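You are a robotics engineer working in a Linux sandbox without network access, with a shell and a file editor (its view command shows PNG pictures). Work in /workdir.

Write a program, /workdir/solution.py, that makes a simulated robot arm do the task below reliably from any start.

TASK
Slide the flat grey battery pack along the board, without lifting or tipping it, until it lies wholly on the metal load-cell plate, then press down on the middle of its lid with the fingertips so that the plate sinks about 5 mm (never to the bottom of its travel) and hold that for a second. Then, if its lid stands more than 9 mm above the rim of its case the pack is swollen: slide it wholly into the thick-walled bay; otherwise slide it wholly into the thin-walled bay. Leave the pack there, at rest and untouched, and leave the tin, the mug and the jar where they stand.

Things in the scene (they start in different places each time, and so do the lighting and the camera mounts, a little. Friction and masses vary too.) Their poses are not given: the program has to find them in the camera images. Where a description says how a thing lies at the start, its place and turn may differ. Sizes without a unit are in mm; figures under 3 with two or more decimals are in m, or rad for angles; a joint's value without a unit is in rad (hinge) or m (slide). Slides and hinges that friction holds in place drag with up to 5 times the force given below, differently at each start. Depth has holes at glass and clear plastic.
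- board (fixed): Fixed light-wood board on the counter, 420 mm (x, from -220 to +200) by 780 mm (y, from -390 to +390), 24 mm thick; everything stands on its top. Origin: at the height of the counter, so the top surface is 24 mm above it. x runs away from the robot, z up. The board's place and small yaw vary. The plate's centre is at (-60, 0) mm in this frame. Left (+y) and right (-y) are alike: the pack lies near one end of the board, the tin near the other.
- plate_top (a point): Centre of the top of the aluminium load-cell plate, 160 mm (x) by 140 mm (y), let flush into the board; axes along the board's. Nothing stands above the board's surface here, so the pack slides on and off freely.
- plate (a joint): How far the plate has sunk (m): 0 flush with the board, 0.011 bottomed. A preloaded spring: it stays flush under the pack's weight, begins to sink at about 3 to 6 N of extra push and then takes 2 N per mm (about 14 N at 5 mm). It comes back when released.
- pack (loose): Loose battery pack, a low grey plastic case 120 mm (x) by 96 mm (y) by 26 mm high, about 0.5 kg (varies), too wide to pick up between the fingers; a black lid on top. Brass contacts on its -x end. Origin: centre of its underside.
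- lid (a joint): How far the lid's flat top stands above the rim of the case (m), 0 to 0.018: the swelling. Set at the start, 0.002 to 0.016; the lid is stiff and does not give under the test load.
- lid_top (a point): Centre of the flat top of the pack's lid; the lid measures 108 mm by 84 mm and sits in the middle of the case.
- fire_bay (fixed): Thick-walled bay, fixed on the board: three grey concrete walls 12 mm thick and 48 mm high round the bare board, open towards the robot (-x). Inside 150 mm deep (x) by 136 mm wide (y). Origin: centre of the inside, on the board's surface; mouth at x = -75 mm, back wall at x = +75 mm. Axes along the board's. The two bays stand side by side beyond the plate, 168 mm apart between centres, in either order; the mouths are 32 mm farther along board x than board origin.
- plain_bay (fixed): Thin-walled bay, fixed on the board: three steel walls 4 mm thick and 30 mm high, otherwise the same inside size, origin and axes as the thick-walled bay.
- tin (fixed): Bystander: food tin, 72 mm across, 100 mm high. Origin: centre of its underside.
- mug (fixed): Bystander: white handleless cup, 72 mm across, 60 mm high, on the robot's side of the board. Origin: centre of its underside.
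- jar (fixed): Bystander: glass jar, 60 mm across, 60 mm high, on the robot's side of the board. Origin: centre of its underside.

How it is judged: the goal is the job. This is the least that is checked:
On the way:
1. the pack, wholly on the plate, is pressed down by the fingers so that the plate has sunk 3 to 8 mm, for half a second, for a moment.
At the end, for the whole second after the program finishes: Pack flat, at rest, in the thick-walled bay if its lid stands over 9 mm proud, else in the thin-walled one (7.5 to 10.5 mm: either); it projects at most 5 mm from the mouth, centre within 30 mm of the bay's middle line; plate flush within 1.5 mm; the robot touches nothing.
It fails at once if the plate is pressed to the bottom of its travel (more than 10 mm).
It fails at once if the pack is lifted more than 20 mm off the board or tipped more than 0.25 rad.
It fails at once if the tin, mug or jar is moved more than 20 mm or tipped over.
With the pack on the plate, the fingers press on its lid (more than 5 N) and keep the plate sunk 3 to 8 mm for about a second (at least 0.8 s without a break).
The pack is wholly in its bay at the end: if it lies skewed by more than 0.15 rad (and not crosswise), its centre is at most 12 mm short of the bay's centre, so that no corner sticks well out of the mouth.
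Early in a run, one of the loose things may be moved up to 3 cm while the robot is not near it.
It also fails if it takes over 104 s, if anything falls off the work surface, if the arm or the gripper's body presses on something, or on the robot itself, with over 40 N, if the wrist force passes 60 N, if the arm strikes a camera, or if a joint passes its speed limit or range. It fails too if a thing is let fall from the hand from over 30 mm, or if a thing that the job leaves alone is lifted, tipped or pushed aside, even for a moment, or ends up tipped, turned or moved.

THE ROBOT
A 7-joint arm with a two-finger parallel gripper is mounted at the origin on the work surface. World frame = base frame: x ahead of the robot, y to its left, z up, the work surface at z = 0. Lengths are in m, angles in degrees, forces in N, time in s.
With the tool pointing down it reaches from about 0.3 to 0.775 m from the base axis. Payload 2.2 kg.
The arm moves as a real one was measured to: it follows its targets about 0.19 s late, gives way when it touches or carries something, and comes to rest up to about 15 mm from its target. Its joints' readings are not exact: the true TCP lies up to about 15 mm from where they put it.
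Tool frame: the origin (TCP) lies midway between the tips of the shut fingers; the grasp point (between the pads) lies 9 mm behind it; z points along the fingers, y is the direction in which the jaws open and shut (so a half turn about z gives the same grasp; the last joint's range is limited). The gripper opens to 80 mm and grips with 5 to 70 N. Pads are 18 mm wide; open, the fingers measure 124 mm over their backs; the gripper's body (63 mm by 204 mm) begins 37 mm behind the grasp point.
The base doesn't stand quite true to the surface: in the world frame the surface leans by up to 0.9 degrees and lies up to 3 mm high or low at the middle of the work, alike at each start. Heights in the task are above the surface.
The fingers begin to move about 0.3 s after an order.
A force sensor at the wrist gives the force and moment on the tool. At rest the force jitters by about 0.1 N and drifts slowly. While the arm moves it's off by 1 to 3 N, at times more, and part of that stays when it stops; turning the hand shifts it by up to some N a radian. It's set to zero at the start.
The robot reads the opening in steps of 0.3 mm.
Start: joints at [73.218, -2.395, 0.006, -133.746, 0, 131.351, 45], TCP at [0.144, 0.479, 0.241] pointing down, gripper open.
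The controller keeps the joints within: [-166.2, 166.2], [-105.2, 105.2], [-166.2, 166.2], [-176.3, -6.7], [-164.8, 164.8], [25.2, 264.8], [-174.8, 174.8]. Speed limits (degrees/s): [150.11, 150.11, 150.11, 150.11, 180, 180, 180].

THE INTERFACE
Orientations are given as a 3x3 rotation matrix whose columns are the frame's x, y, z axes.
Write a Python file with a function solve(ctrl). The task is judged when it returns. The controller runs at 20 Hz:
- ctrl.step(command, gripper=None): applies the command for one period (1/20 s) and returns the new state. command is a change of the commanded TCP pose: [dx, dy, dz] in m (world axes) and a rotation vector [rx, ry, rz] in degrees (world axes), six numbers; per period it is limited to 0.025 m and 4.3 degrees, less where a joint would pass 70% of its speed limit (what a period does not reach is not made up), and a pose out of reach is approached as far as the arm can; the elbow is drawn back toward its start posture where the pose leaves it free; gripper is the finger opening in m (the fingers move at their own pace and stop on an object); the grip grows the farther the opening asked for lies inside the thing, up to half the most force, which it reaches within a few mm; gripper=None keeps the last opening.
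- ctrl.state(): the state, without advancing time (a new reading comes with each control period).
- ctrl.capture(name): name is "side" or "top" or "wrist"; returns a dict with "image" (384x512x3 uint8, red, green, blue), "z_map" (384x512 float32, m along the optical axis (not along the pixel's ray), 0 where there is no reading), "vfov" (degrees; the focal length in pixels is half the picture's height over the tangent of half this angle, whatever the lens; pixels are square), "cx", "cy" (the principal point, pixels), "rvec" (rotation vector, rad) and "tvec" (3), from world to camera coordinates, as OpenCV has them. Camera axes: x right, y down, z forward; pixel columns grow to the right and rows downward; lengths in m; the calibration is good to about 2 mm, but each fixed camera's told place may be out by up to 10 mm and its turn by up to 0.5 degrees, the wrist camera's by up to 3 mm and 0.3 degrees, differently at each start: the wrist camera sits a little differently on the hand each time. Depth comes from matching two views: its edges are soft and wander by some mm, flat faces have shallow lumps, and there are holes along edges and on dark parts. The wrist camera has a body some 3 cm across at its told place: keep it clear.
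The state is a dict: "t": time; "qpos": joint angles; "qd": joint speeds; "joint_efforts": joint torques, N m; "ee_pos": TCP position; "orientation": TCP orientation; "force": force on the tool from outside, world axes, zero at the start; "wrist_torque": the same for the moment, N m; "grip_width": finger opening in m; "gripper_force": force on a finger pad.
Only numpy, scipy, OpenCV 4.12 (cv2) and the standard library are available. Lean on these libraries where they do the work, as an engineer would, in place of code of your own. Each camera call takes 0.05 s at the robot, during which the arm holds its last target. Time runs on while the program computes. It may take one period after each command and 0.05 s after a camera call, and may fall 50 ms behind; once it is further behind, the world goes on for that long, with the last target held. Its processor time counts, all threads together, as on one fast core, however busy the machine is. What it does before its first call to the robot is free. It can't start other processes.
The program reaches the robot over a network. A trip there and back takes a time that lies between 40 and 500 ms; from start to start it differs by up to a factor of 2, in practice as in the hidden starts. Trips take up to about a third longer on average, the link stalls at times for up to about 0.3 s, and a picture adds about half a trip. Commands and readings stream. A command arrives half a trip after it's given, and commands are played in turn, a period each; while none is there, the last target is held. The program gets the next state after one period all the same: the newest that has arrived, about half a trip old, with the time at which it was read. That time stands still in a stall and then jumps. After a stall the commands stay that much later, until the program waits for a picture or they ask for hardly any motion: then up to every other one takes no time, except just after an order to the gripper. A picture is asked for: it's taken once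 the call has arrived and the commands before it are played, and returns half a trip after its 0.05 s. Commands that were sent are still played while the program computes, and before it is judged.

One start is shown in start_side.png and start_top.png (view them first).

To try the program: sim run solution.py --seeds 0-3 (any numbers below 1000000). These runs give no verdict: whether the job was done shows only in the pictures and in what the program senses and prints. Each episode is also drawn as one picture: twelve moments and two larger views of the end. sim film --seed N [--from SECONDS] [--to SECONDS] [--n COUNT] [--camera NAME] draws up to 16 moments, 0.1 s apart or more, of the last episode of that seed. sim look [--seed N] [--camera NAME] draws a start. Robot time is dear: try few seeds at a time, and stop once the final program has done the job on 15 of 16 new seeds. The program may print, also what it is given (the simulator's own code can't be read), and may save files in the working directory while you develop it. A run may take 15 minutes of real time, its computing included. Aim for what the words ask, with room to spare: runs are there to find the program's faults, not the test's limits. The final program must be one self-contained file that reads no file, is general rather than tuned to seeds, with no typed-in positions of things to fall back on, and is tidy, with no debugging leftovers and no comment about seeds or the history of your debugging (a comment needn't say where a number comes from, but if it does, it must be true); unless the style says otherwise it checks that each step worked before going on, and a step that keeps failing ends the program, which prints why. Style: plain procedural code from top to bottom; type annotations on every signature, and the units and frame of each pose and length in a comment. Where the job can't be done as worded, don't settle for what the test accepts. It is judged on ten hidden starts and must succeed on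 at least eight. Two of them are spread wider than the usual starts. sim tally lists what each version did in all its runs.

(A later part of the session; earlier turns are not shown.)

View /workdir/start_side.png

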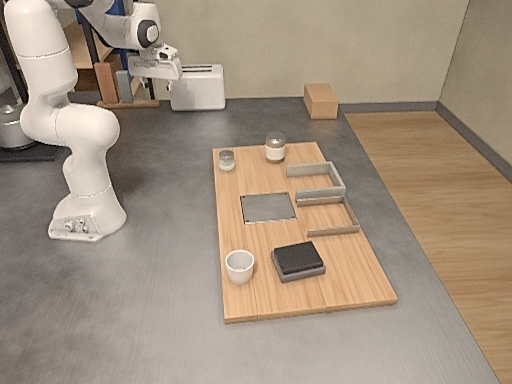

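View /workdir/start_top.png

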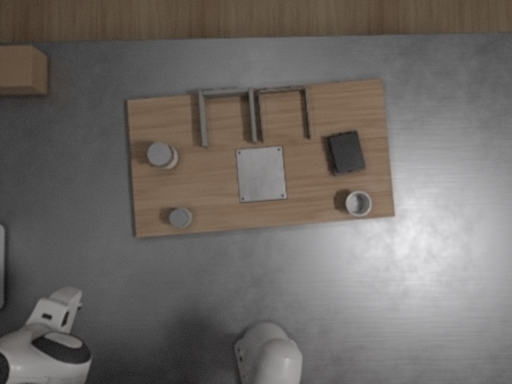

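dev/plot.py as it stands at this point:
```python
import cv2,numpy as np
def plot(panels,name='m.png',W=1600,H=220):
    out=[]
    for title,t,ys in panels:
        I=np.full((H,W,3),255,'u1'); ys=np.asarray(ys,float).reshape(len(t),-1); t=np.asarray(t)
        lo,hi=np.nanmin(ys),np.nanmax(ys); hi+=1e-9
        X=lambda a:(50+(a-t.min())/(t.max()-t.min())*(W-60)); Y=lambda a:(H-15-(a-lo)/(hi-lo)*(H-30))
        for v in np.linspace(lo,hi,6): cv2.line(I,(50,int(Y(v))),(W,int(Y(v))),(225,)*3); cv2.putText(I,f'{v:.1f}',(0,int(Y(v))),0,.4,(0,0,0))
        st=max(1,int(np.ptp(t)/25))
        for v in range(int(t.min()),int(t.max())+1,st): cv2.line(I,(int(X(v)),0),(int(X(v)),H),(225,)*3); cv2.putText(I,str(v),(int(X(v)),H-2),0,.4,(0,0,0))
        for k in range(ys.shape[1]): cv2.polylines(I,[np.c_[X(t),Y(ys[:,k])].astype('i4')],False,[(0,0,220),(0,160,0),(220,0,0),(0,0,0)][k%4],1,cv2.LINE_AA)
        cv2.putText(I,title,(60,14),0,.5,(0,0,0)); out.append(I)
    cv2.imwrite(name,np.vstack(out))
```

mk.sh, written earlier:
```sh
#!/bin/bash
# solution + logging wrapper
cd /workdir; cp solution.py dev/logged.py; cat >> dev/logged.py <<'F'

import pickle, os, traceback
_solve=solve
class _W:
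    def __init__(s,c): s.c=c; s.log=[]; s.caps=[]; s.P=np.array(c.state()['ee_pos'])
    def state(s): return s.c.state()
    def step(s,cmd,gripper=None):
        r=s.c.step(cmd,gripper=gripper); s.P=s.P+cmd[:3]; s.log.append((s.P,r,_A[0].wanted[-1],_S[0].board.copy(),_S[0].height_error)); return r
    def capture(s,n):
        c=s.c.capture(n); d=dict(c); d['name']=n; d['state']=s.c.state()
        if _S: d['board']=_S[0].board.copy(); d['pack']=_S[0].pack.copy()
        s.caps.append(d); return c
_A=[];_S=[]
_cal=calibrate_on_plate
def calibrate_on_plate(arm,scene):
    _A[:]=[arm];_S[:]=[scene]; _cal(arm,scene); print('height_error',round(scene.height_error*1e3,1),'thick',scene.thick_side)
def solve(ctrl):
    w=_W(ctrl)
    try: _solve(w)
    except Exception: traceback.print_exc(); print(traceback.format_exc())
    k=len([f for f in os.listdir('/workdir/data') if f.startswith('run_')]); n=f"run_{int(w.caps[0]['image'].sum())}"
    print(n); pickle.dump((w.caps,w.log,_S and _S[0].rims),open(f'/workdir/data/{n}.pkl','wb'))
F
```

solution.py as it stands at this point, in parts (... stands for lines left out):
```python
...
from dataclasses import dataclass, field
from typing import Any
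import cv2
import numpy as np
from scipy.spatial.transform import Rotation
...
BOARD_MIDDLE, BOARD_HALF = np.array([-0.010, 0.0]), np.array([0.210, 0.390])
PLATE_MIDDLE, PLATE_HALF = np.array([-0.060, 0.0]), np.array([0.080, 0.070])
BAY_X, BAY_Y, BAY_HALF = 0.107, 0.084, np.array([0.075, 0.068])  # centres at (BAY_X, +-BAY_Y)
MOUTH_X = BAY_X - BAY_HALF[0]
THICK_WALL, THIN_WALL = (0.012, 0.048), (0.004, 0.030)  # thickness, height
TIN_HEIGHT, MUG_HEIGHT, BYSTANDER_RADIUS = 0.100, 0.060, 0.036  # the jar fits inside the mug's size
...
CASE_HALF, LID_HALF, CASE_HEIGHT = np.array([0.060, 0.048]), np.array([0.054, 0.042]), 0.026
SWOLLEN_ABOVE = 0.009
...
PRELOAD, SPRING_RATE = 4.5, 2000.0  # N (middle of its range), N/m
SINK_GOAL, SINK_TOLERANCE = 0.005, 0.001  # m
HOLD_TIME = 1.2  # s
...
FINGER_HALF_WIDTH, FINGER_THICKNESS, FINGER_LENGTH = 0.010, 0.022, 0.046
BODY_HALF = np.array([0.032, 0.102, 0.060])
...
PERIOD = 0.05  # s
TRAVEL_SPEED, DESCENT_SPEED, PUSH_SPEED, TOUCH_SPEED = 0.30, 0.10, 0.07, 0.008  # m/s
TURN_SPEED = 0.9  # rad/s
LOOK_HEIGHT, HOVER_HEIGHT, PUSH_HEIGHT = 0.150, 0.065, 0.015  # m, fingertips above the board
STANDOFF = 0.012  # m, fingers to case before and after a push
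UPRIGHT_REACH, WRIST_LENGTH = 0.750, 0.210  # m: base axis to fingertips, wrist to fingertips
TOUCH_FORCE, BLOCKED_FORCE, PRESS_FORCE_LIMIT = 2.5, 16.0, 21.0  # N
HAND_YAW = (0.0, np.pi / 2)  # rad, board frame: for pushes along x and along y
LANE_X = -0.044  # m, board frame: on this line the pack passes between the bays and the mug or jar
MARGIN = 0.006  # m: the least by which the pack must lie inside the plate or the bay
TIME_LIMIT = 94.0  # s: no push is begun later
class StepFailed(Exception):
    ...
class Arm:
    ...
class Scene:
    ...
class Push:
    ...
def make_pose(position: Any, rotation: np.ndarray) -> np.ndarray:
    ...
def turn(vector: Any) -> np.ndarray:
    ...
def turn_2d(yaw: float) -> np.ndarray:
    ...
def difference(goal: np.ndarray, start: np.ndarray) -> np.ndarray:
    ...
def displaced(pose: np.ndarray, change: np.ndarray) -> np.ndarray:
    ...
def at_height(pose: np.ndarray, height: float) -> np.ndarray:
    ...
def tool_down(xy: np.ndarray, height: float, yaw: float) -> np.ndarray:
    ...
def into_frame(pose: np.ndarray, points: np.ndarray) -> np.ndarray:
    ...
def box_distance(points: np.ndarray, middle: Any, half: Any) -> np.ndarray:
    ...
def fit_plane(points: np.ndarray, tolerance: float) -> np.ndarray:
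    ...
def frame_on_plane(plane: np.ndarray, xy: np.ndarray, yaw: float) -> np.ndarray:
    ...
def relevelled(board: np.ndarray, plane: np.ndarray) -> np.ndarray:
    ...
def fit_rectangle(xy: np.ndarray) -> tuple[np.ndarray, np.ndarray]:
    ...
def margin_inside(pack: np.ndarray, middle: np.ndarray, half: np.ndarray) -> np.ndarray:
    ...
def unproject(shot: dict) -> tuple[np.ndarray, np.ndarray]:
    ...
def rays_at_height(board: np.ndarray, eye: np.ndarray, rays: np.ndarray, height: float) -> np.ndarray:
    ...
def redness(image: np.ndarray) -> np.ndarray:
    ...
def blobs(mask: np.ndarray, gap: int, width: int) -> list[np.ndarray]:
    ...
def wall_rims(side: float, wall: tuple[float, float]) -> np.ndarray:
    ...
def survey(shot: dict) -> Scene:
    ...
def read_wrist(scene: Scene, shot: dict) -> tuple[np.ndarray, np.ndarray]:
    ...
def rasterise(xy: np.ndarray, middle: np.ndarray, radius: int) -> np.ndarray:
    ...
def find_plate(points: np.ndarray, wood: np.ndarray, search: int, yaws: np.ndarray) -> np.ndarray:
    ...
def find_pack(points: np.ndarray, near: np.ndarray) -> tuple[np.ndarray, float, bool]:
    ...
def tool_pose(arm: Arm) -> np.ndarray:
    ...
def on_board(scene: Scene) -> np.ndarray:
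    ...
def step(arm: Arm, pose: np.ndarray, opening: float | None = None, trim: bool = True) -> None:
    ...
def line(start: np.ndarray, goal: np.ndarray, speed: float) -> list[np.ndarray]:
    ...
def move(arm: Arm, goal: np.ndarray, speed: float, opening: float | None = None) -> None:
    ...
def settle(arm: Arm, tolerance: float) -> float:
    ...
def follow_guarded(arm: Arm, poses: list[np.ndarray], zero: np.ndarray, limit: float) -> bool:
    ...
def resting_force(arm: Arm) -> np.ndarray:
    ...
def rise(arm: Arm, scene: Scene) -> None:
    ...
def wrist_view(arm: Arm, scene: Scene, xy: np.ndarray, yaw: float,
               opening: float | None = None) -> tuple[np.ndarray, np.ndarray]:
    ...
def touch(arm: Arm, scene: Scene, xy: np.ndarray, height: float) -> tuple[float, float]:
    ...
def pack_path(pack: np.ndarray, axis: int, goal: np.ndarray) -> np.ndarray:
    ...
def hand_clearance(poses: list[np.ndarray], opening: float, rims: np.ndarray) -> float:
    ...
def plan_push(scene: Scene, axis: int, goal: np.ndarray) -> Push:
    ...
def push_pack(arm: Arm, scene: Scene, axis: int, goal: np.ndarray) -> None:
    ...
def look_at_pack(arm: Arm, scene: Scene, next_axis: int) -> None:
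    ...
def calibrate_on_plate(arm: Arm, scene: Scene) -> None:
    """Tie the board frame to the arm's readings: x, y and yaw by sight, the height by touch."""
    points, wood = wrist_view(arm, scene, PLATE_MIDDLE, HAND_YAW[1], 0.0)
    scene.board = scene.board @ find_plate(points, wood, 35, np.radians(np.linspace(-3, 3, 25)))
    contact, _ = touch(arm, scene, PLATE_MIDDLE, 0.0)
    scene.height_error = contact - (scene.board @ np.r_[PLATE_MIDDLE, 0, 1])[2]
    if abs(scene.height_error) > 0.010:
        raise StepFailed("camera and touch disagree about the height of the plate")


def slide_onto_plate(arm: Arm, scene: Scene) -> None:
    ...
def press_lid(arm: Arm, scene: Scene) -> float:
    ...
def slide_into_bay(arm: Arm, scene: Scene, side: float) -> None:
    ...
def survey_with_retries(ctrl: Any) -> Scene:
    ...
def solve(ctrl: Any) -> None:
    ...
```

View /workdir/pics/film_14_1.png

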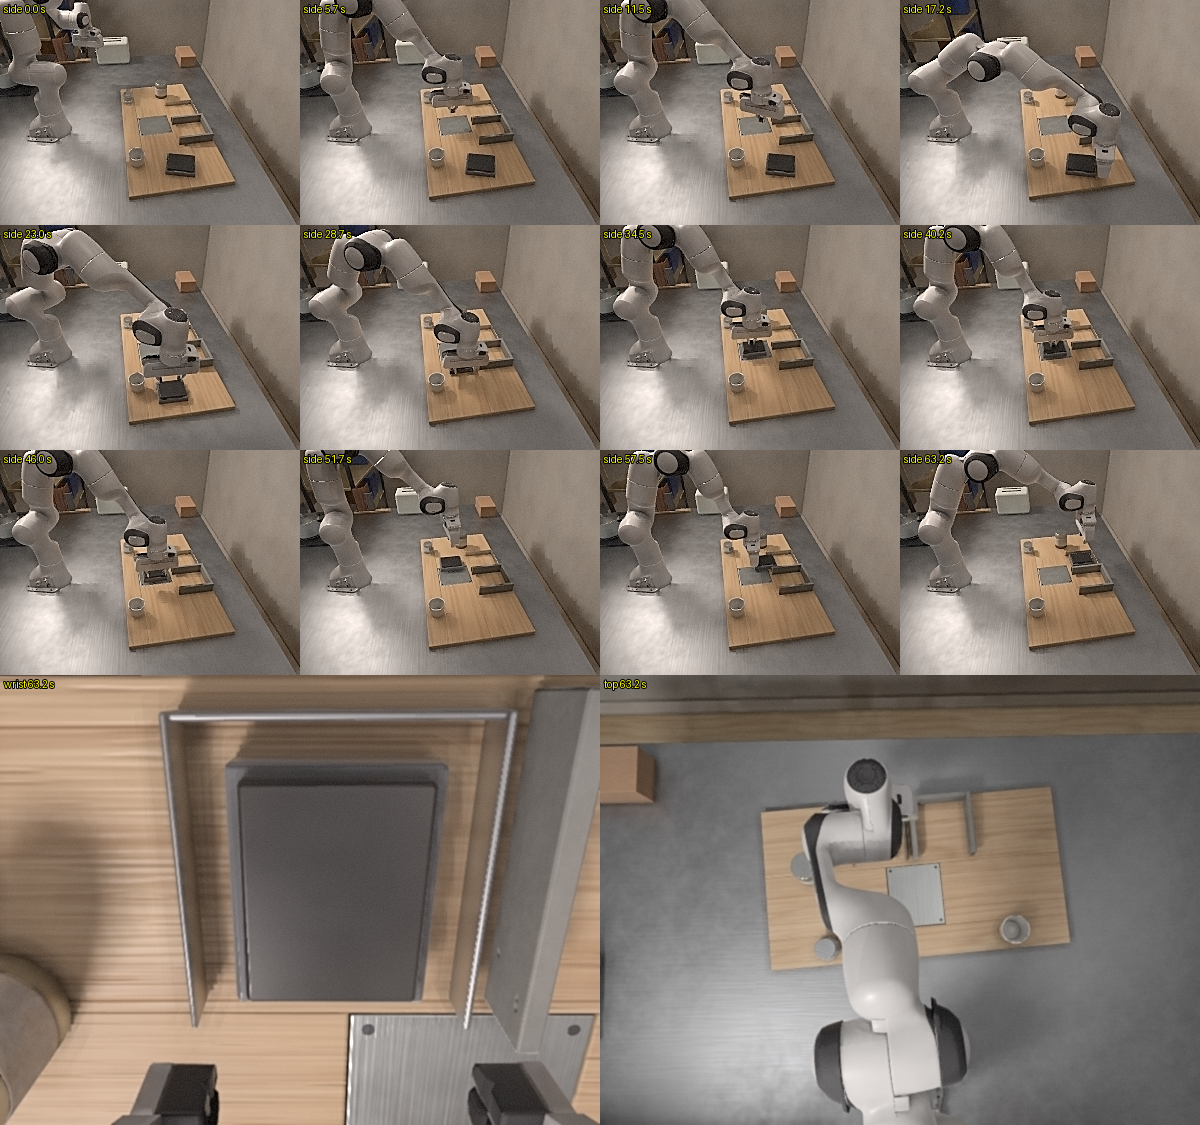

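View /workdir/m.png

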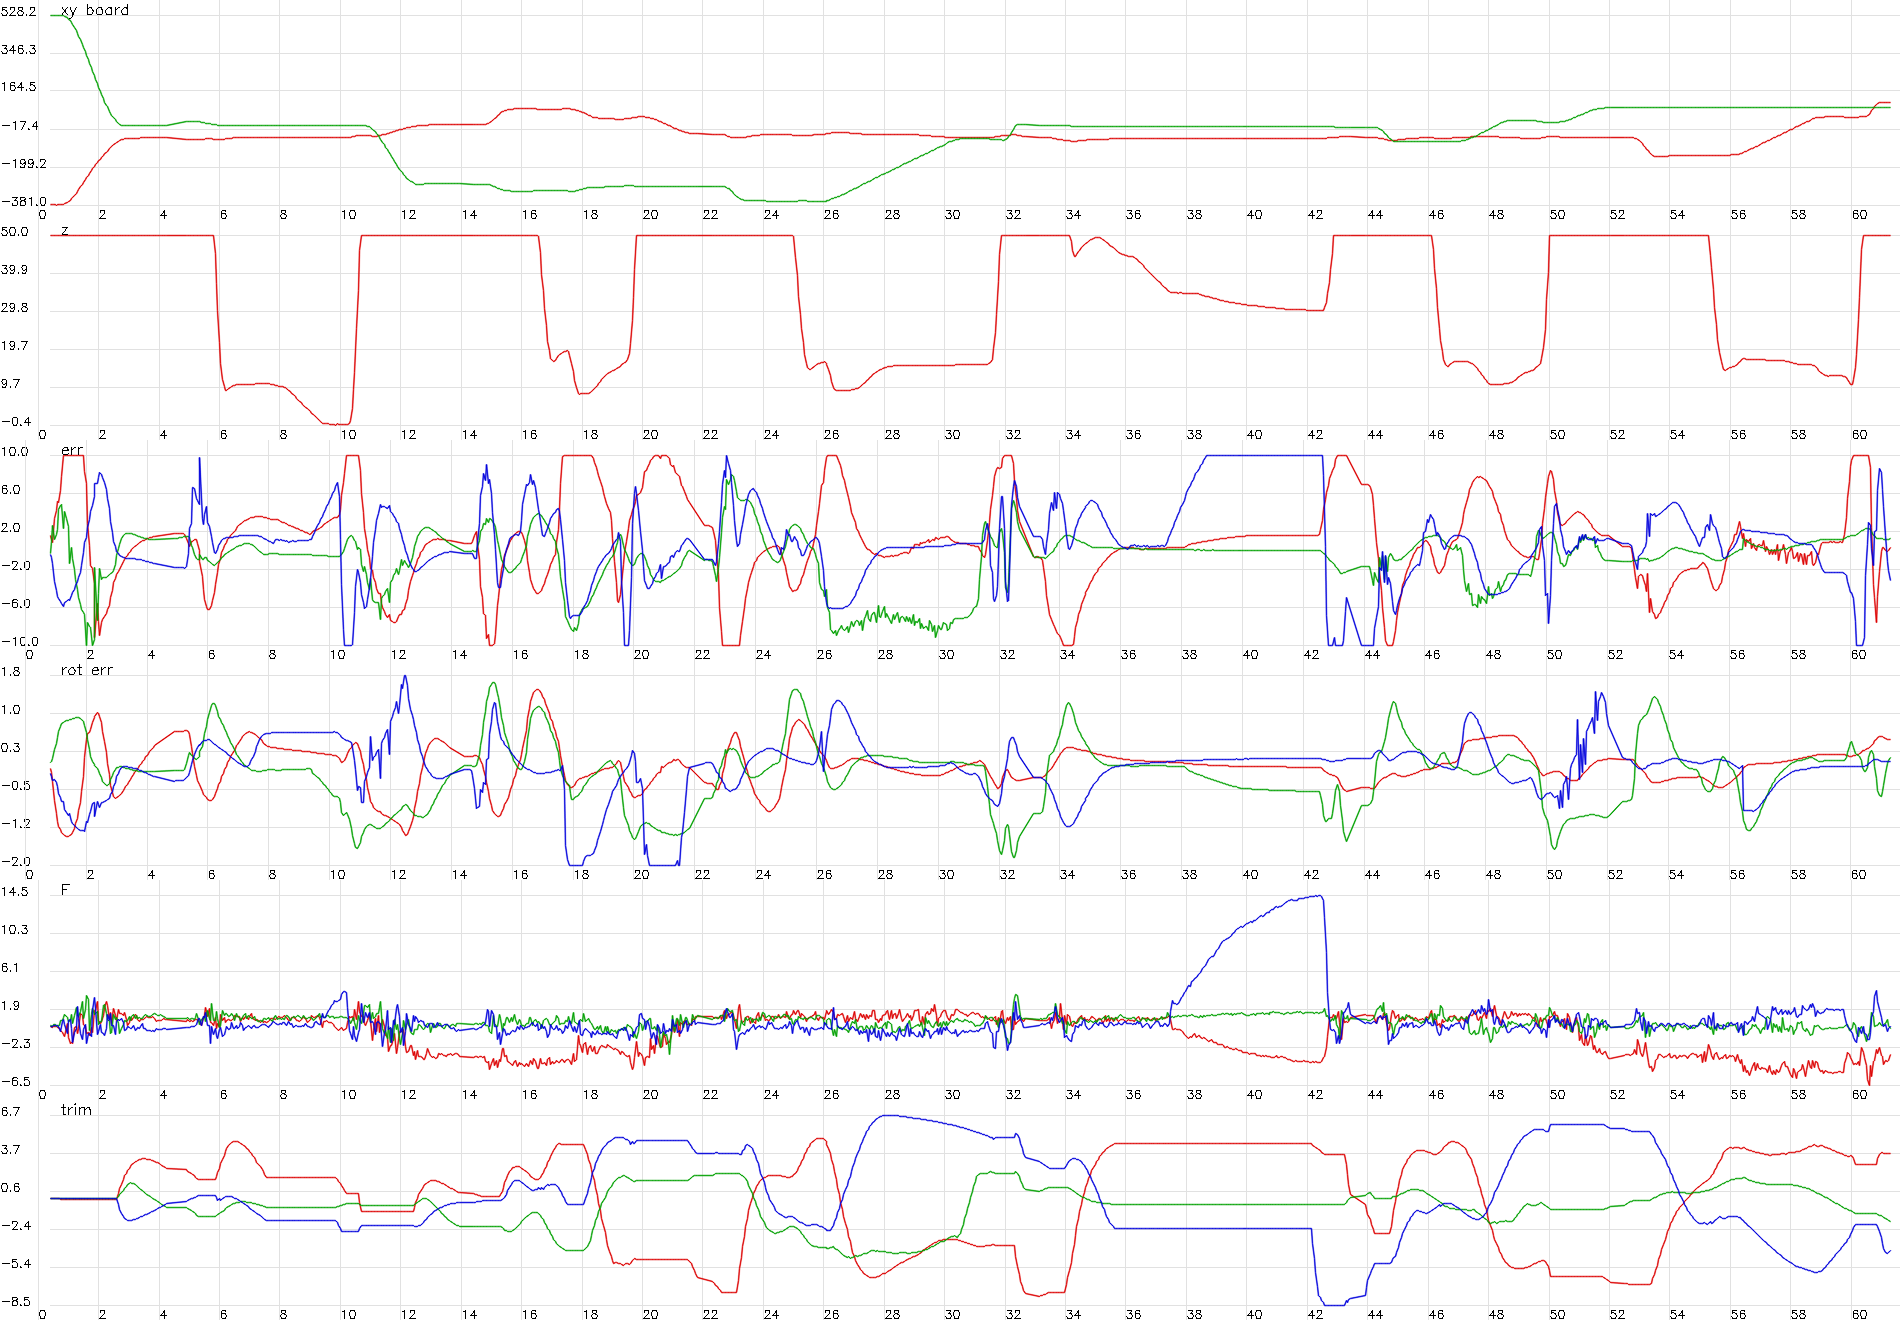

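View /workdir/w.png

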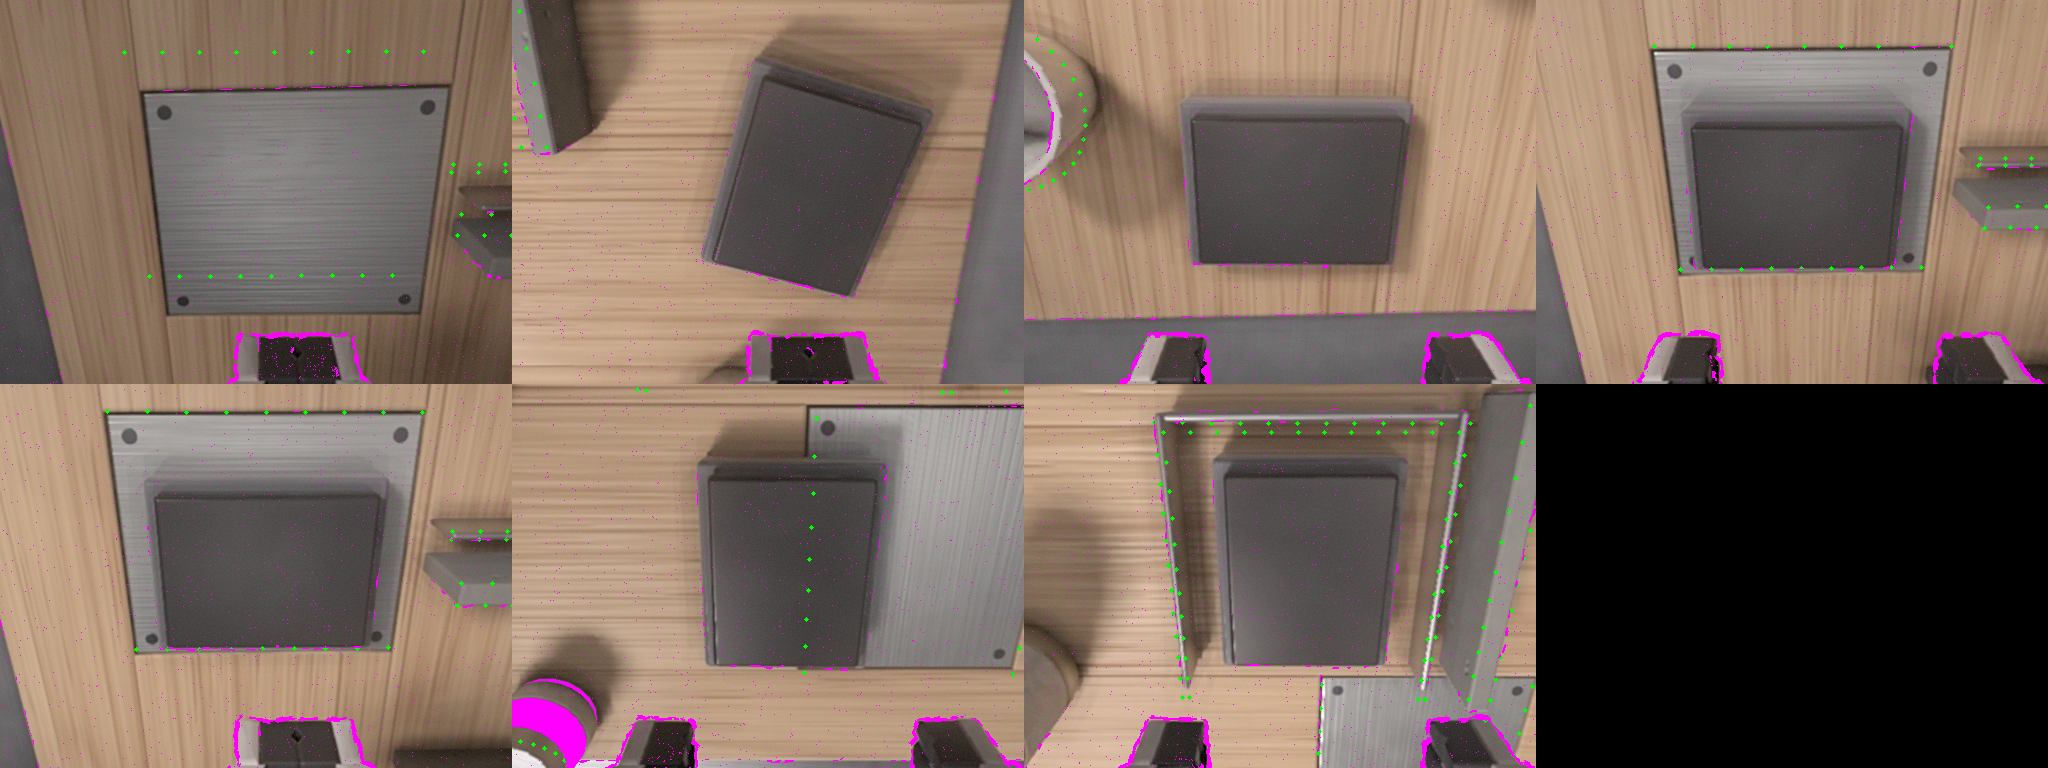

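```bash
cd /workdir; cat > dev/f.py <<'E'
import pickle,numpy as np,sys,cv2
sys.path[:0]=['dev','.']
from plot import plot
import solution as S
from scipy.optimize import least_squares
np.set_printoptions(suppress=True,precision=3,linewidth=200)
DH=[(0,.333,0),(0,0,-90),(0,.316,90),(.0825,0,90),(-.0825,.384,-90),(0,0,90),(.088,0,90)]
def fk(q,tip=None):
    T=np.eye(4);fr=[]
    for (a,d,al),x in zip(DH,q):
        T=T@S.make_pose([a,0,0],S.turn([np.radians(al),0,0]))@S.make_pose([0,0,d],S.turn([0,0,x]));fr.append(T)
    if tip is None: return T
    return np.array([np.r_[np.cross(f[:3,2],tip-f[:3,3]),f[:3,2]] for f in fr]).T
caps,log,rims=pickle.load(open(f'data/{sys.argv[1]}.pkl','rb'))
t=np.array([l[1]['t'] for l in log]);P=np.array([l[0] for l in log]);E=np.array([l[1]['ee_pos'] for l in log]);F=np.array([l[1]['force'] for l in log])
q=np.radians([l[1]['qpos'] for l in log]);qd=np.radians([l[1]['qd'] for l in log])
print([S.into_frame(fk(q[i]),E[i]) for i in (0,300,600)]); print(np.degrees(q.min(0)),np.degrees(q.max(0)))
J=np.array([fk(a,e) for a,e in zip(q,E)])
V=np.einsum('nij,nj->ni',J,qd)
fast=np.abs(qd)>0.004
m=(np.linalg.norm(V[:,:3],axis=1)>.01)&(F[:,2]<2.5)&(np.linalg.norm(V[:,:3],axis=1)<.15)
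for d in (2,3,4,5,6):
  e=np.zeros_like(E);e[d:]=P[:-d]-E[d:]
  for name,M in [('diag',None),('hyb400',400),('hyb750',750)]:
    if M is None: G=J[:,:3]
    else: G=J[:,:3]@np.linalg.inv(np.diag([40,30,50,25,35,25,10.])+J.transpose(0,2,1)@np.diag([M]*3+[15]*3)@J)
    A=np.concatenate([G*np.tanh(qd/.01)[:,None],G*qd[:,None],V[:,:3,None]],2)
    if M is None: A=A[...,:-1]
    w=np.linalg.lstsq(A[m].reshape(-1,A.shape[2]),e[m].ravel(),rcond=None)[0]
    print(d,name,((e-A@w)[m]*1e3).std(0),w)
E
python3 dev/f.py run_71316258
```

```text
[array([-0.   , -0.   ,  0.219]), array([0.   , 0.   , 0.219]), array([ 0.   , -0.   ,  0.219])]
[ -41.889  -14.812  -36.148 -152.992   -7.97   127.606  -82.257] [ 73.219  56.361  12.066 -71.913   9.476 167.151  45.489]
2 diag [ 6.7    6.135 11.295] [ 0.004  0.02   0.004  0.016  0.01   0.008 -0.     0.277  0.279  0.325  0.331  1.096  0.411 -0.   ]
2 hyb400 [ 5.664  5.908 11.932] [ 1.314  2.659  1.764  0.933  3.658  0.617  0.123  4.575 -4.637 14.466  4.734 52.037  6.397  0.564  0.249]
2 hyb750 [ 5.715  5.964 11.971] [ 2.408  3.869  3.23   1.011  6.716  0.904  0.157  0.259 -8.003 12.981  6.987 34.991  7.88   1.237  0.261]
3 diag [5.476 4.772 9.098] [ 0.003  0.016  0.004  0.014  0.01   0.009 -0.     0.234  0.255  0.268  0.298  0.894  0.375 -0.   ]
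3 hyb400 [4.402 4.519 9.546] [ 1.036  2.184  1.466  0.937  3.448  0.689  0.144  5.879 -1.756 12.252  4.771 39.676  4.748  0.404  0.204]
3 hyb750 [4.438 4.568 9.585] [ 1.904  3.167  2.684  1.1    6.236  1.01   0.199  2.946 -3.835 10.093  6.779 21.515  5.647  0.928  0.216]
4 diag [4.404 3.519 7.01 ] [ 0.002  0.013  0.003  0.012  0.009  0.009 -0.     0.191  0.224  0.211  0.26   0.698  0.337 -0.   ]
4 hyb400 [3.227 3.221 7.21 ] [ 0.755  1.773  1.157  0.935  3.081  0.792  0.171  8.789  0.697 12.139  5.151 30.878  3.187  0.192  0.154]
4 hyb750 [3.248 3.262 7.246] [ 1.391  2.562  2.119  1.168  5.489  1.151  0.251  8.399 -0.366 10.792  7.169 14.706  3.749  0.524  0.165]
5 diag [3.597 2.547 5.293] [ 0.002  0.01   0.002  0.01   0.009  0.009 -0.     0.146  0.188  0.155  0.218  0.516  0.297 -0.   ]
5 hyb400 [2.287 2.192 5.128] [ 0.493  1.424  0.863  0.937  2.788  0.882  0.204 12.151  2.785 12.999  5.642 22.916  2.026 -0.028  0.101]
5 hyb750 [2.287 2.221 5.161] [ 0.913  2.047  1.581  1.231  4.879  1.271  0.312 14.591  2.53  13.09   7.785  9.361  2.482  0.103  0.112]
6 diag [3.142 1.999 4.218] [ 0.001  0.008  0.002  0.008  0.008  0.009 -0.     0.1    0.15   0.099  0.174  0.363  0.255 -0.   ]
6 hyb400 [1.813 1.621 3.548] [ 0.282  1.141  0.634  0.943  2.539  0.942  0.238 14.943  4.445 13.745  6.034 17.503  1.311 -0.225  0.048]
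6 hyb750 [1.783 1.633 3.574] [ 0.526  1.633  1.16   1.288  4.367  1.35   0.375 19.76   4.802 15.096  8.31   7.11   1.821 -0.272  0.059]
```

```bash
cd /workdir; sed -i 's/for d in (2,3,4,5,6)/for d in (6,7,8,9)/; s/,(.hyb750.,750)\]/,("hyb750",750),("hyb200",200)]/' dev/f.py; sed -i 's/<.15)$/<.1)\&(np.abs(V[:,2])<.03)/' dev/f.py; cat >> dev/f.py <<'E'
d=7;e=np.zeros_like(E);e[d:]=P[:-d]-E[d:]
G=J[:,:3]@np.linalg.inv(np.diag([40,30,50,25,35,25,10.])+J.transpose(0,2,1)@np.diag([400]*3+[15]*3)@J)
A=np.concatenate([G*np.tanh(qd/.01)[:,None],G*qd[:,None],V[:,:3,None]],2);w=np.linalg.lstsq(A[m].reshape(-1,A.shape[2]),e[m].ravel(),rcond=None)[0]
k=(t>14)&(t<33)
plot([(n,t[k],np.clip(np.c_[e[k,i],(A@w)[k,i]]*1e3,-15,15)) for i,n in enumerate('xyz')]+[('qd 1 2 4 6',t[k],np.clip(np.degrees(qd[k][:,[0,1,3,5]]),-15,15))],W=1900,H=280)
E
python3 dev/f.py run_71316258
```

View /workdir/m.png

```text
[array([-0.   , -0.   ,  0.219]), array([0.   , 0.   , 0.219]), array([ 0.   , -0.   ,  0.219])]
[ -41.889  -14.812  -36.148 -152.992   -7.97   127.606  -82.257] [ 73.219  56.361  12.066 -71.913   9.476 167.151  45.489]
6 diag [2.454 1.521 3.196] [ 0.001  0.004  0.002  0.005  0.006  0.006 -0.     0.11   0.247  0.104  0.207  0.49   0.177 -0.   ]
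6 hyb400 [1.564 1.39  2.081] [  0.113   1.034   0.661   1.103   3.212   1.042   0.047  21.129   2.222  21.167   5.234   6.648 -10.237   2.003   0.035]
6 hyb750 [1.526 1.394 2.121] [  0.248   1.427   1.232   1.58    5.426   1.475   0.07   26.356   1.919  22.585   5.913  -6.644 -15.565   3.624   0.053]
6 hyb200 [1.653 1.404 2.035] [ 0.05   0.804  0.356  0.811  1.977  0.743  0.033 17.862  2.98  19.811  5.245  7.965 -6.537  1.13   0.005]
7 diag [2.501 1.5   3.085] [ 0.001  0.003  0.002  0.004  0.003  0.006 -0.     0.063  0.217  0.06   0.176  0.43   0.185 -0.   ]
7 hyb400 [1.697 1.408 1.985] [-0.039  0.779  0.468  1.119  3.056  0.791  0.116 24.015  5.93  24.93   5.928 10.334 -3.244  1.505 -0.019]
7 hyb750 [1.647 1.403 2.02 ] [-0.021  1.054  0.891  1.611  5.134  1.128  0.191 31.944  7.252 29.848  7.118  0.605 -5.191  2.749 -0.002]
7 hyb200 [1.806 1.431 1.95 ] [-0.035  0.627  0.248  0.814  1.878  0.553  0.072 18.971  5.509 21.29   5.571 10.082 -1.85   0.846 -0.046]
8 diag [2.634 1.517 3.001] [ 0.     0.003  0.001  0.004  0.001  0.006 -0.     0.016  0.181  0.016  0.142  0.404  0.188 -0.   ]
8 hyb400 [1.94  1.449 2.065] [-0.138  0.653  0.355  1.131  2.648  0.634  0.177 22.387  8.037 23.935  5.509 28.102  0.956  1.089 -0.06 ]
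8 hyb750 [1.887 1.44  2.099] [-0.194  0.874  0.695  1.627  4.406  0.916  0.298 30.055 10.463 29.278  6.677 31.492  1.01   2.028 -0.045]
8 hyb200 [2.056 1.479 2.031] [-0.09   0.537  0.185  0.821  1.638  0.431  0.107 17.369  6.79  19.904  5.109 20.464  0.958  0.604 -0.084]
9 diag [2.785 1.547 2.866] [ 0.     0.003  0.001  0.004  0.     0.005 -0.    -0.033  0.142 -0.025  0.106  0.415  0.19  -0.   ]
9 hyb400 [2.222 1.5   2.143] [-0.165  0.596  0.303  1.145  2.019  0.519  0.205 17.637  9.217 20.608  4.294 52.34   3.553  0.887 -0.093]
9 hyb750 [2.171 1.49  2.182] [-0.237  0.796  0.61   1.641  3.28   0.761  0.345 22.943 12.48  24.83   5.049 72.323  4.794  1.688 -0.08 ]
9 hyb200 [2.337 1.531 2.1  ] [-0.106  0.496  0.152  0.833  1.279  0.339  0.123 13.897  7.324 17.122  4.086 34.94   2.699  0.484 -0.113]
```

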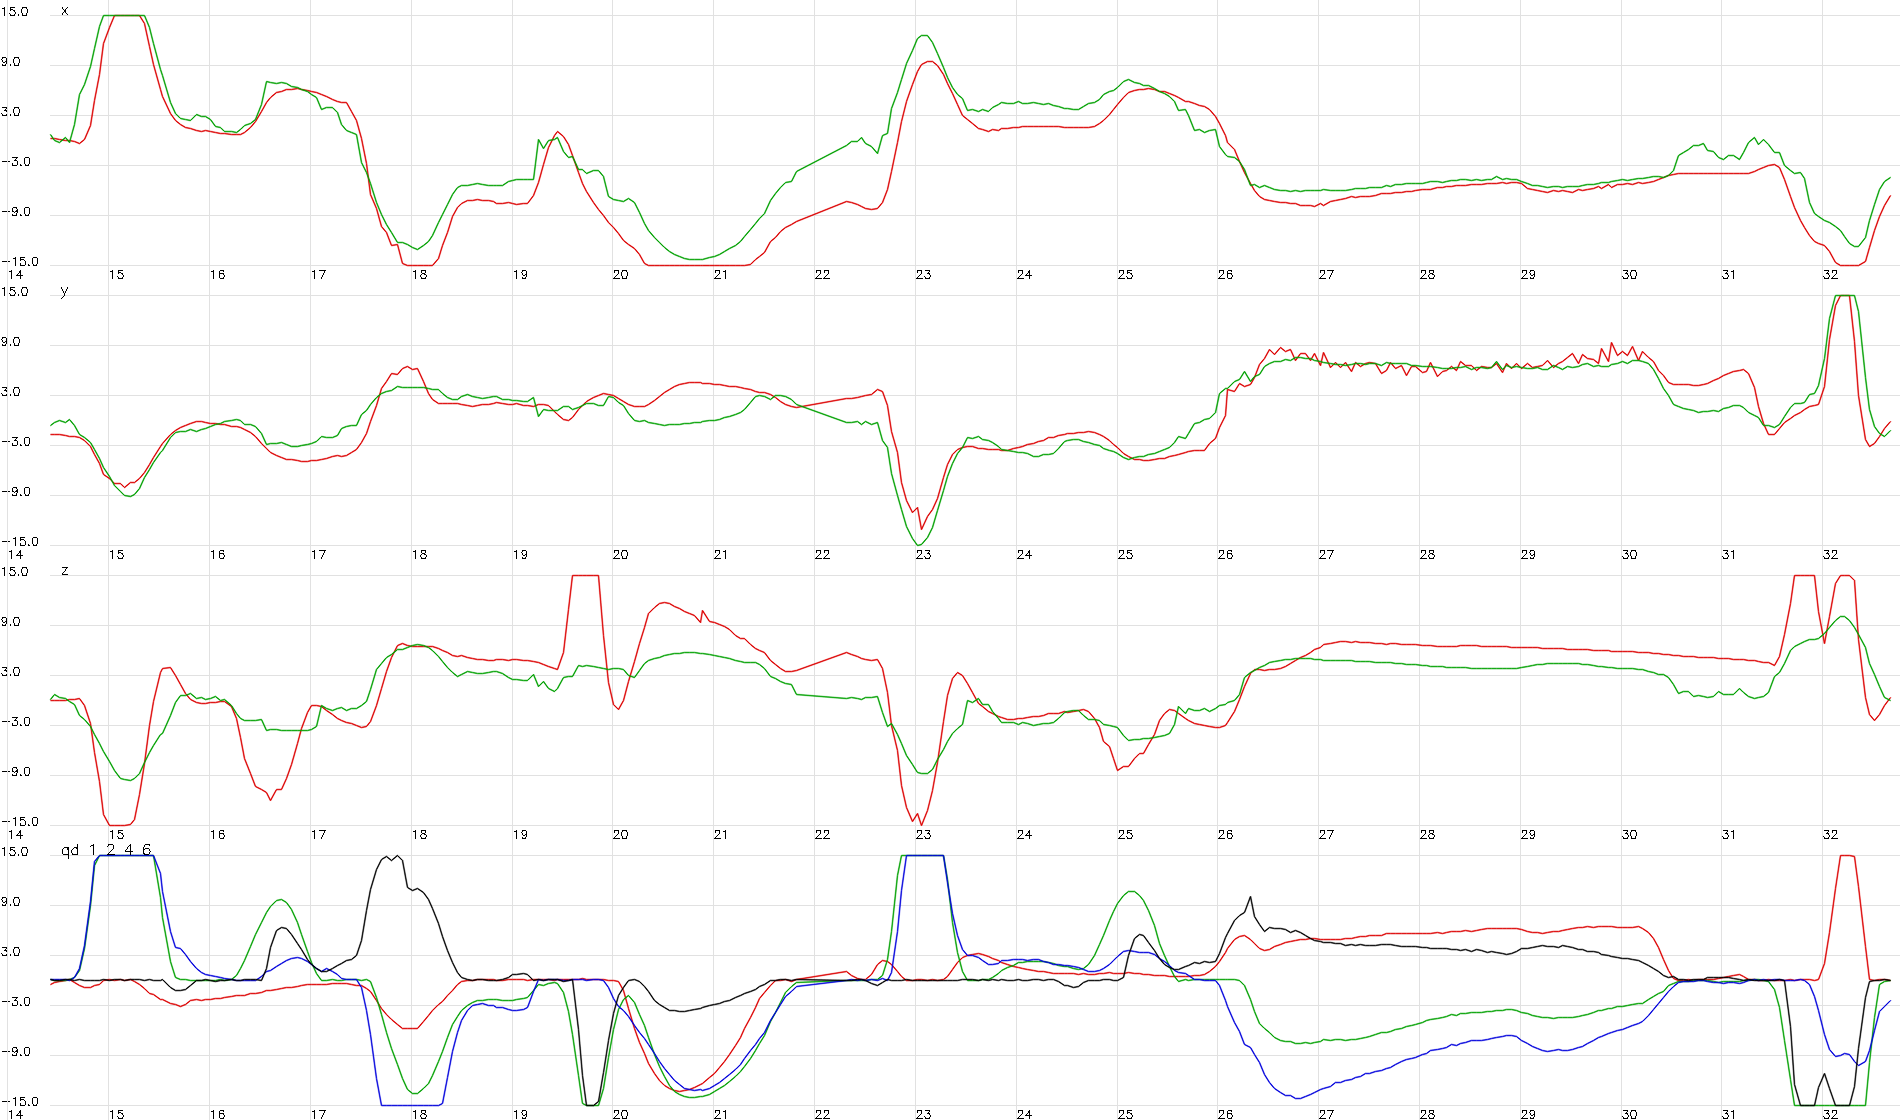

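```bash
cd /workdir; sed -i 's/find_plate(points, wood, 35,/find_plate(points, wood, 45,/' solution.py; dev/mk.sh; time sim run dev/logged.py --seeds 2-4
```

```text
seed 2: ran (78.35 s, 1.09 s of it while the program computed)
  peaks (forces smoothed over 0.04 s; joint_speed as a share of its limit): {'wrist_N': 13.8, 'joint_speed': 0.54}
  printed:
    height_error -1.2 thick -1.0
     12.6 s: pack at [ 20. 274.] mm, turned 22.5 degrees
     12.6 s: push along x to [-44. 274.] mm, hand clear by 34 mm
     20.5 s: pack at [-35. 276.] mm, turned 0.0 degrees
     20.5 s: push along x to [-44. 276.] mm, hand clear by 36 mm
     29.6 s: pack at [-36. 275.] mm, turned 0.0 degrees
     29.6 s: push along x to [-44. 275.] mm, hand clear by 36 mm
     38.7 s: pack at [-36. 275.] mm, turned 0.0 degrees
     38.7 s: push along y to [-60.   0.] mm, hand clear by 9 mm
     49.6 s: pack at [-62.   3.] mm, turned 0.0 degrees
     58.9 s: held the lid down 4.9 mm with 12.9 N
    lid 4.6 mm proud by sight, 3.8 mm by touch: thin-walled bay
     60.2 s: pack at [-59.   4.] mm, turned 0.0 degrees
     60.2 s: push along y to [-60.  84.] mm, hand clear by 13 mm
     68.6 s: pack at [-61.  81.] mm, turned 0.0 degrees
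     68.6 s: push along x to [109.  84.] mm, hand clear by 13 mm
     76.7 s: pack at [108.  82.] mm, turned 0.0 degrees
    done: the pack lies wholly in its bay
    run_58752600
seed 3: ran (61.88 s, 0.68 s of it while the program computed)
  peaks (forces smoothed over 0.04 s; joint_speed as a share of its limit): {'wrist_N': 14.81, 'joint_speed': 0.46}
  printed:
    height_error 0.2 thick -1.0
     13.8 s: pack at [  17. -274.] mm, turned -9.6 degrees
     13.8 s: push along x to [ -44. -274.] mm, hand clear by 15 mm
     21.7 s: pack at [ -39. -277.] mm, turned -0.7 degrees
     21.7 s: push along y to [-60.   0.] mm, hand clear by 8 mm
     32.5 s: pack at [-62.  -4.] mm, turned 0.7 degrees
     41.4 s: held the lid down 4.5 mm with 13.9 N
    lid 7.2 mm proud by sight, 6.2 mm by touch: thin-walled bay
     42.7 s: pack at [-59.  -4.] mm, turned 0.8 degrees
     42.7 s: push along y to [-60.  84.] mm, hand clear by 13 mm
     51.4 s: pack at [-58.  83.] mm, turned -0.7 degrees
     51.4 s: push along x to [109.  84.] mm, hand clear by 10 mm
     60.0 s: pack at [110.  80.] mm, turned 0.0 degrees
    done: the pack lies wholly in its bay
    run_65664771
seed 4: ran (60.53 s, 0.66 s of it while the program computed)
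  peaks (forces smoothed over 0.04 s; joint_speed as a share of its limit): {'wrist_N': 14.2, 'joint_speed': 0.55}
  printed:
    height_error 2.8 thick -1.0
     12.3 s: pack at [ 35. 295.] mm, turned 22.2 degrees
     12.3 s: push along x to [-44. 295.] mm, hand clear by 46 mm
     20.5 s: pack at [-37. 299.] mm, turned 0.0 degrees
     20.5 s: push along y to [-60.   0.] mm, hand clear by 5 mm
     31.4 s: pack at [-64.   9.] mm, turned 0.0 degrees
     40.6 s: held the lid down 4.8 mm with 13.2 N
    lid 9.2 mm proud by sight, 7.9 mm by touch: thin-walled bay
     41.9 s: pack at [-61.   9.] mm, turned -0.7 degrees
     41.9 s: push along y to [-60.  84.] mm, hand clear by 13 mm
     50.3 s: pack at [-54.  82.] mm, turned 0.0 degrees
     50.3 s: push along x to [109.  84.] mm, hand clear by 13 mm
     58.8 s: pack at [112.  84.] mm, turned 0.0 degrees
    done: the pack lies wholly in its bay
    run_68771829
seed 2 drawn, picture: /workdir/pics/film_17_2.png
seed 3 drawn, picture: /workdir/pics/film_17_3.png
seed 4 drawn, picture: /workdir/pics/film_17_4.png
3 run

real	0m56.286s
user	0m0.028s
sys	0m0.007s
```

```bash
cd /workdir; cat > dev/g.py <<'E'
import pickle,numpy as np,sys,cv2,glob
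sys.path[:0]=['dev','.']
from plot import plot
import solution as S
np.set_printoptions(suppress=True,precision=2,linewidth=200)
DH=[(0,.333,0),(0,0,-90),(0,.316,90),(.0825,0,90),(-.0825,.384,-90),(0,0,90),(.088,0,90)]
def jac(q,tip):
    T=np.eye(4);fr=[]
    for (a,d,al),x in zip(DH,q):
        T=T@S.make_pose([a,0,0],S.turn([np.radians(al),0,0]))@S.make_pose([0,0,d],S.turn([0,0,x]));fr.append(T)
    return np.array([np.r_[np.cross(f[:3,2],tip-f[:3,3]),f[:3,2]] for f in fr]).T
pan=[]
for fn in ['run_71316258','run_58752600','run_65664771','run_68771829']:
    caps,log,rims=pickle.load(open(f'data/{fn}.pkl','rb'))
    t=np.array([l[1]['t'] for l in log]);P=np.array([l[0] for l in log]);E=np.array([l[1]['ee_pos'] for l in log]);F=np.array([l[1]['force'] for l in log])
    q=np.radians([l[1]['qpos'] for l in log]);J=np.array([jac(a,e) for a,e in zip(q,E)])
    W=[S.make_pose(l[0],l[2][:3,:3]) for l in log]
    V=np.array([np.zeros(6)]+[S.difference(b,a) for a,b in zip(W,W[1:])])
    dq=np.einsum('nij,nj->ni',np.linalg.pinv(J),V)
    best=[]
    for d in (5,6,7,8):
      for width in (.003,.006,.012):
        s=np.zeros(7);Ss=[];vs=[];v=np.zeros(7)
        for x in dq: s=np.clip(s+x/width,-1,1);Ss.append(s);v=v+.5*(x/.05-v);vs.append(v)
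        Ss=np.array(Ss);vs=np.array(vs)
        e=P[:-d]-E[d:]
        sp=np.linalg.norm(V[:,:3],axis=1)*20
        m=(np.array([sp[max(0,i-8):i+4].max() for i in range(len(sp))])<.085)[:-d]&(F[d:,2]<2.5)
        for name in ('diag','hyb'):
            G=J[:,:3] if name=='diag' else J[:,:3]@np.linalg.inv(np.diag([40,30,50,25,35,25,10.])+J.transpose(0,2,1)@np.diag([400]*3+[15]*3)@J)
            A=np.concatenate([G[...,:6]*Ss[:,None,:6],G[...,:6]*vs[:,None,:6]],2)[:-d]
            w=np.linalg.lstsq(A[m].reshape(-1,A.shape[2]),e[m].ravel(),rcond=None)[0]
            r=((e-A@w)[m]*1e3).std(0);best.append((np.linalg.norm(r),name,d,width,r,w*([1e3]*6+[1]*6) if name=='diag' else w,e,A@w))
    print(fn,'raw',(e[m]*1e3).std(0))
    for name in ('diag','hyb'):
        b=min([x for x in best if x[1]==name],key=lambda x:x[0]);print('  ',*b[1:6])
    # press curves and sight
    i=np.argmax(F[:,2]);B=np.array([S.into_frame(l[3],l[1]['ee_pos'])[2] for l in log]);k=slice(i-110,i+1)
    pan.append(('F vs z',B[k]*1e3,F[k,2]))
    sc=S.survey(caps[0]);sc.board=caps[1]['board']
    o=[]
    for c in caps[2:]:
        sc.board=c['board'];sc.ground=[];p,w=S.read_wrist(sc,c);pk,h,_=S.find_pack(p,c['pack'][:2])
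        loc=(p[:,:2]-pk[:2])@S.turn_2d(pk[2]);dd=S.box_distance(loc,0,S.LID_HALF);rim=p[(dd>.002)&(dd<.004)&(abs(p[:,2]-.026)<.002),2]
        o.append((round(h*1e3,1),round(float(np.median(rim))*1e3,1)))
        for r in range((len(rims)-144)//36):
            ring=rims[r*36:r*36+35];mid=ring.mean(0)
            u=p[(np.linalg.norm(p[:,:2]-mid[:2],axis=1)<.06)&(p[:,2]>.05)&(p[:,2]<.07)]
            if len(u)>1500 and mid[2]<.07: print('   bystander',mid*1e3,'pred max x %.1f seen %.1f; pred min|y| %.1f seen %.1f top %.1f'%(ring[:,0].max()*1e3,np.percentile(u[:,0],99.5)*1e3,abs(ring[:,1]).min()*1e3,np.percentile(abs(u[:,1]),.5)*1e3,np.percentile(u[:,2],95)*1e3))
    print('   lid,rim',o)
plot(pan)
E
python3 dev/g.py
```

View /workdir/m.png

```text
run_71316258 raw [4.21 2.06 3.78]
   diag 8 0.006 [2.19 1.21 1.8 ] [ 1.53  9.11  0.81 10.16  3.27  0.05 -0.    0.14  0.01  0.13  0.66  0.33]
   hyb 8 0.012 [1.42 1.1  1.34] [ 0.41  0.69  0.33  0.86 -0.3  -0.12  2.49  8.54  0.47  1.24 41.67  9.28]
   bystander [-170.66 -243.02   60.  ] pred max x -134.7 seen -145.2; pred min|y| 207.1 seen 217.9 top 59.7
   lid,rim [(35.1, 25.7), (35.1, 25.8), (35.1, 25.8), (35.2, 25.8), (35.2, 25.8), (35.1, 25.8)]
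run_58752600 raw [4.51 3.33 3.62]
   diag 8 0.012 [3.54 2.03 2.39] [ 2.67  6.78  2.8   7.65  5.28  7.17  0.    0.14 -0.01  0.13  0.07  0.34]
   hyb 8 0.012 [2.28 2.02 1.35] [ 0.71  1.    0.8   1.02 -0.11 -0.05  2.17  1.74 -0.71 -2.01 41.93 -1.71]
   bystander [-174.46  273.05   60.  ] pred max x -138.5 seen -138.4; pred min|y| 237.1 seen 233.0 top 59.1
   bystander [-174.46  273.05   60.  ] pred max x -138.5 seen -137.9; pred min|y| 237.1 seen 235.1 top 59.2
   bystander [-174.46  273.05   60.  ] pred max x -138.5 seen -138.6; pred min|y| 237.1 seen 232.4 top 59.2
   lid,rim [(30.6, 25.4), (30.5, 25.3), (30.6, 25.4), (30.6, 25.4), (30.6, 25.5), (30.6, 25.4), (30.5, 25.4), (30.5, 25.5)]
run_65664771 raw [3.98 2.39 3.65]
   diag 8 0.012 [2.33 1.32 2.05] [ 3.28  4.54  0.2   5.39 10.82  3.49  0.01  0.23  0.05  0.19  1.38  0.48]
   hyb 8 0.012 [1.54 1.21 1.69] [ 0.64  0.63  0.22  0.72  0.6   0.09  6.99  8.54  5.83  2.63 37.75  9.45]
   bystander [-172.74 -237.12   60.  ] pred max x -136.7 seen -151.7; pred min|y| 201.2 seen 230.6 top 60.4
   bystander [-172.95  227.54   60.  ] pred max x -136.9 seen -134.2; pred min|y| 191.6 seen 189.6 top 59.3
   lid,rim [(33.3, 26.0), (33.2, 25.9), (33.2, 25.8), (33.3, 26.0), (33.2, 25.9), (33.1, 25.8)]
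run_68771829 raw [4.15 2.24 4.04]
   diag 8 0.012 [2.3  1.22 2.05] [ 2.6   9.89  0.82 11.26 -0.35 -0.38 -0.02  0.15  0.01  0.13  0.84  0.39]
   hyb 8 0.012 [1.65 1.22 1.94] [ 0.83  0.79  0.39  0.81  0.8  -0.66 -6.54  8.02 -3.58  0.35 17.65 15.35]
   bystander [-167.59  257.92   60.  ] pred max x -131.6 seen -128.8; pred min|y| 222.0 seen 215.2 top 59.2
   lid,rim [(35.2, 25.9), (35.2, 25.7), (35.3, 25.9), (35.2, 25.8), (35.2, 25.8), (35.2, 25.7)]
```

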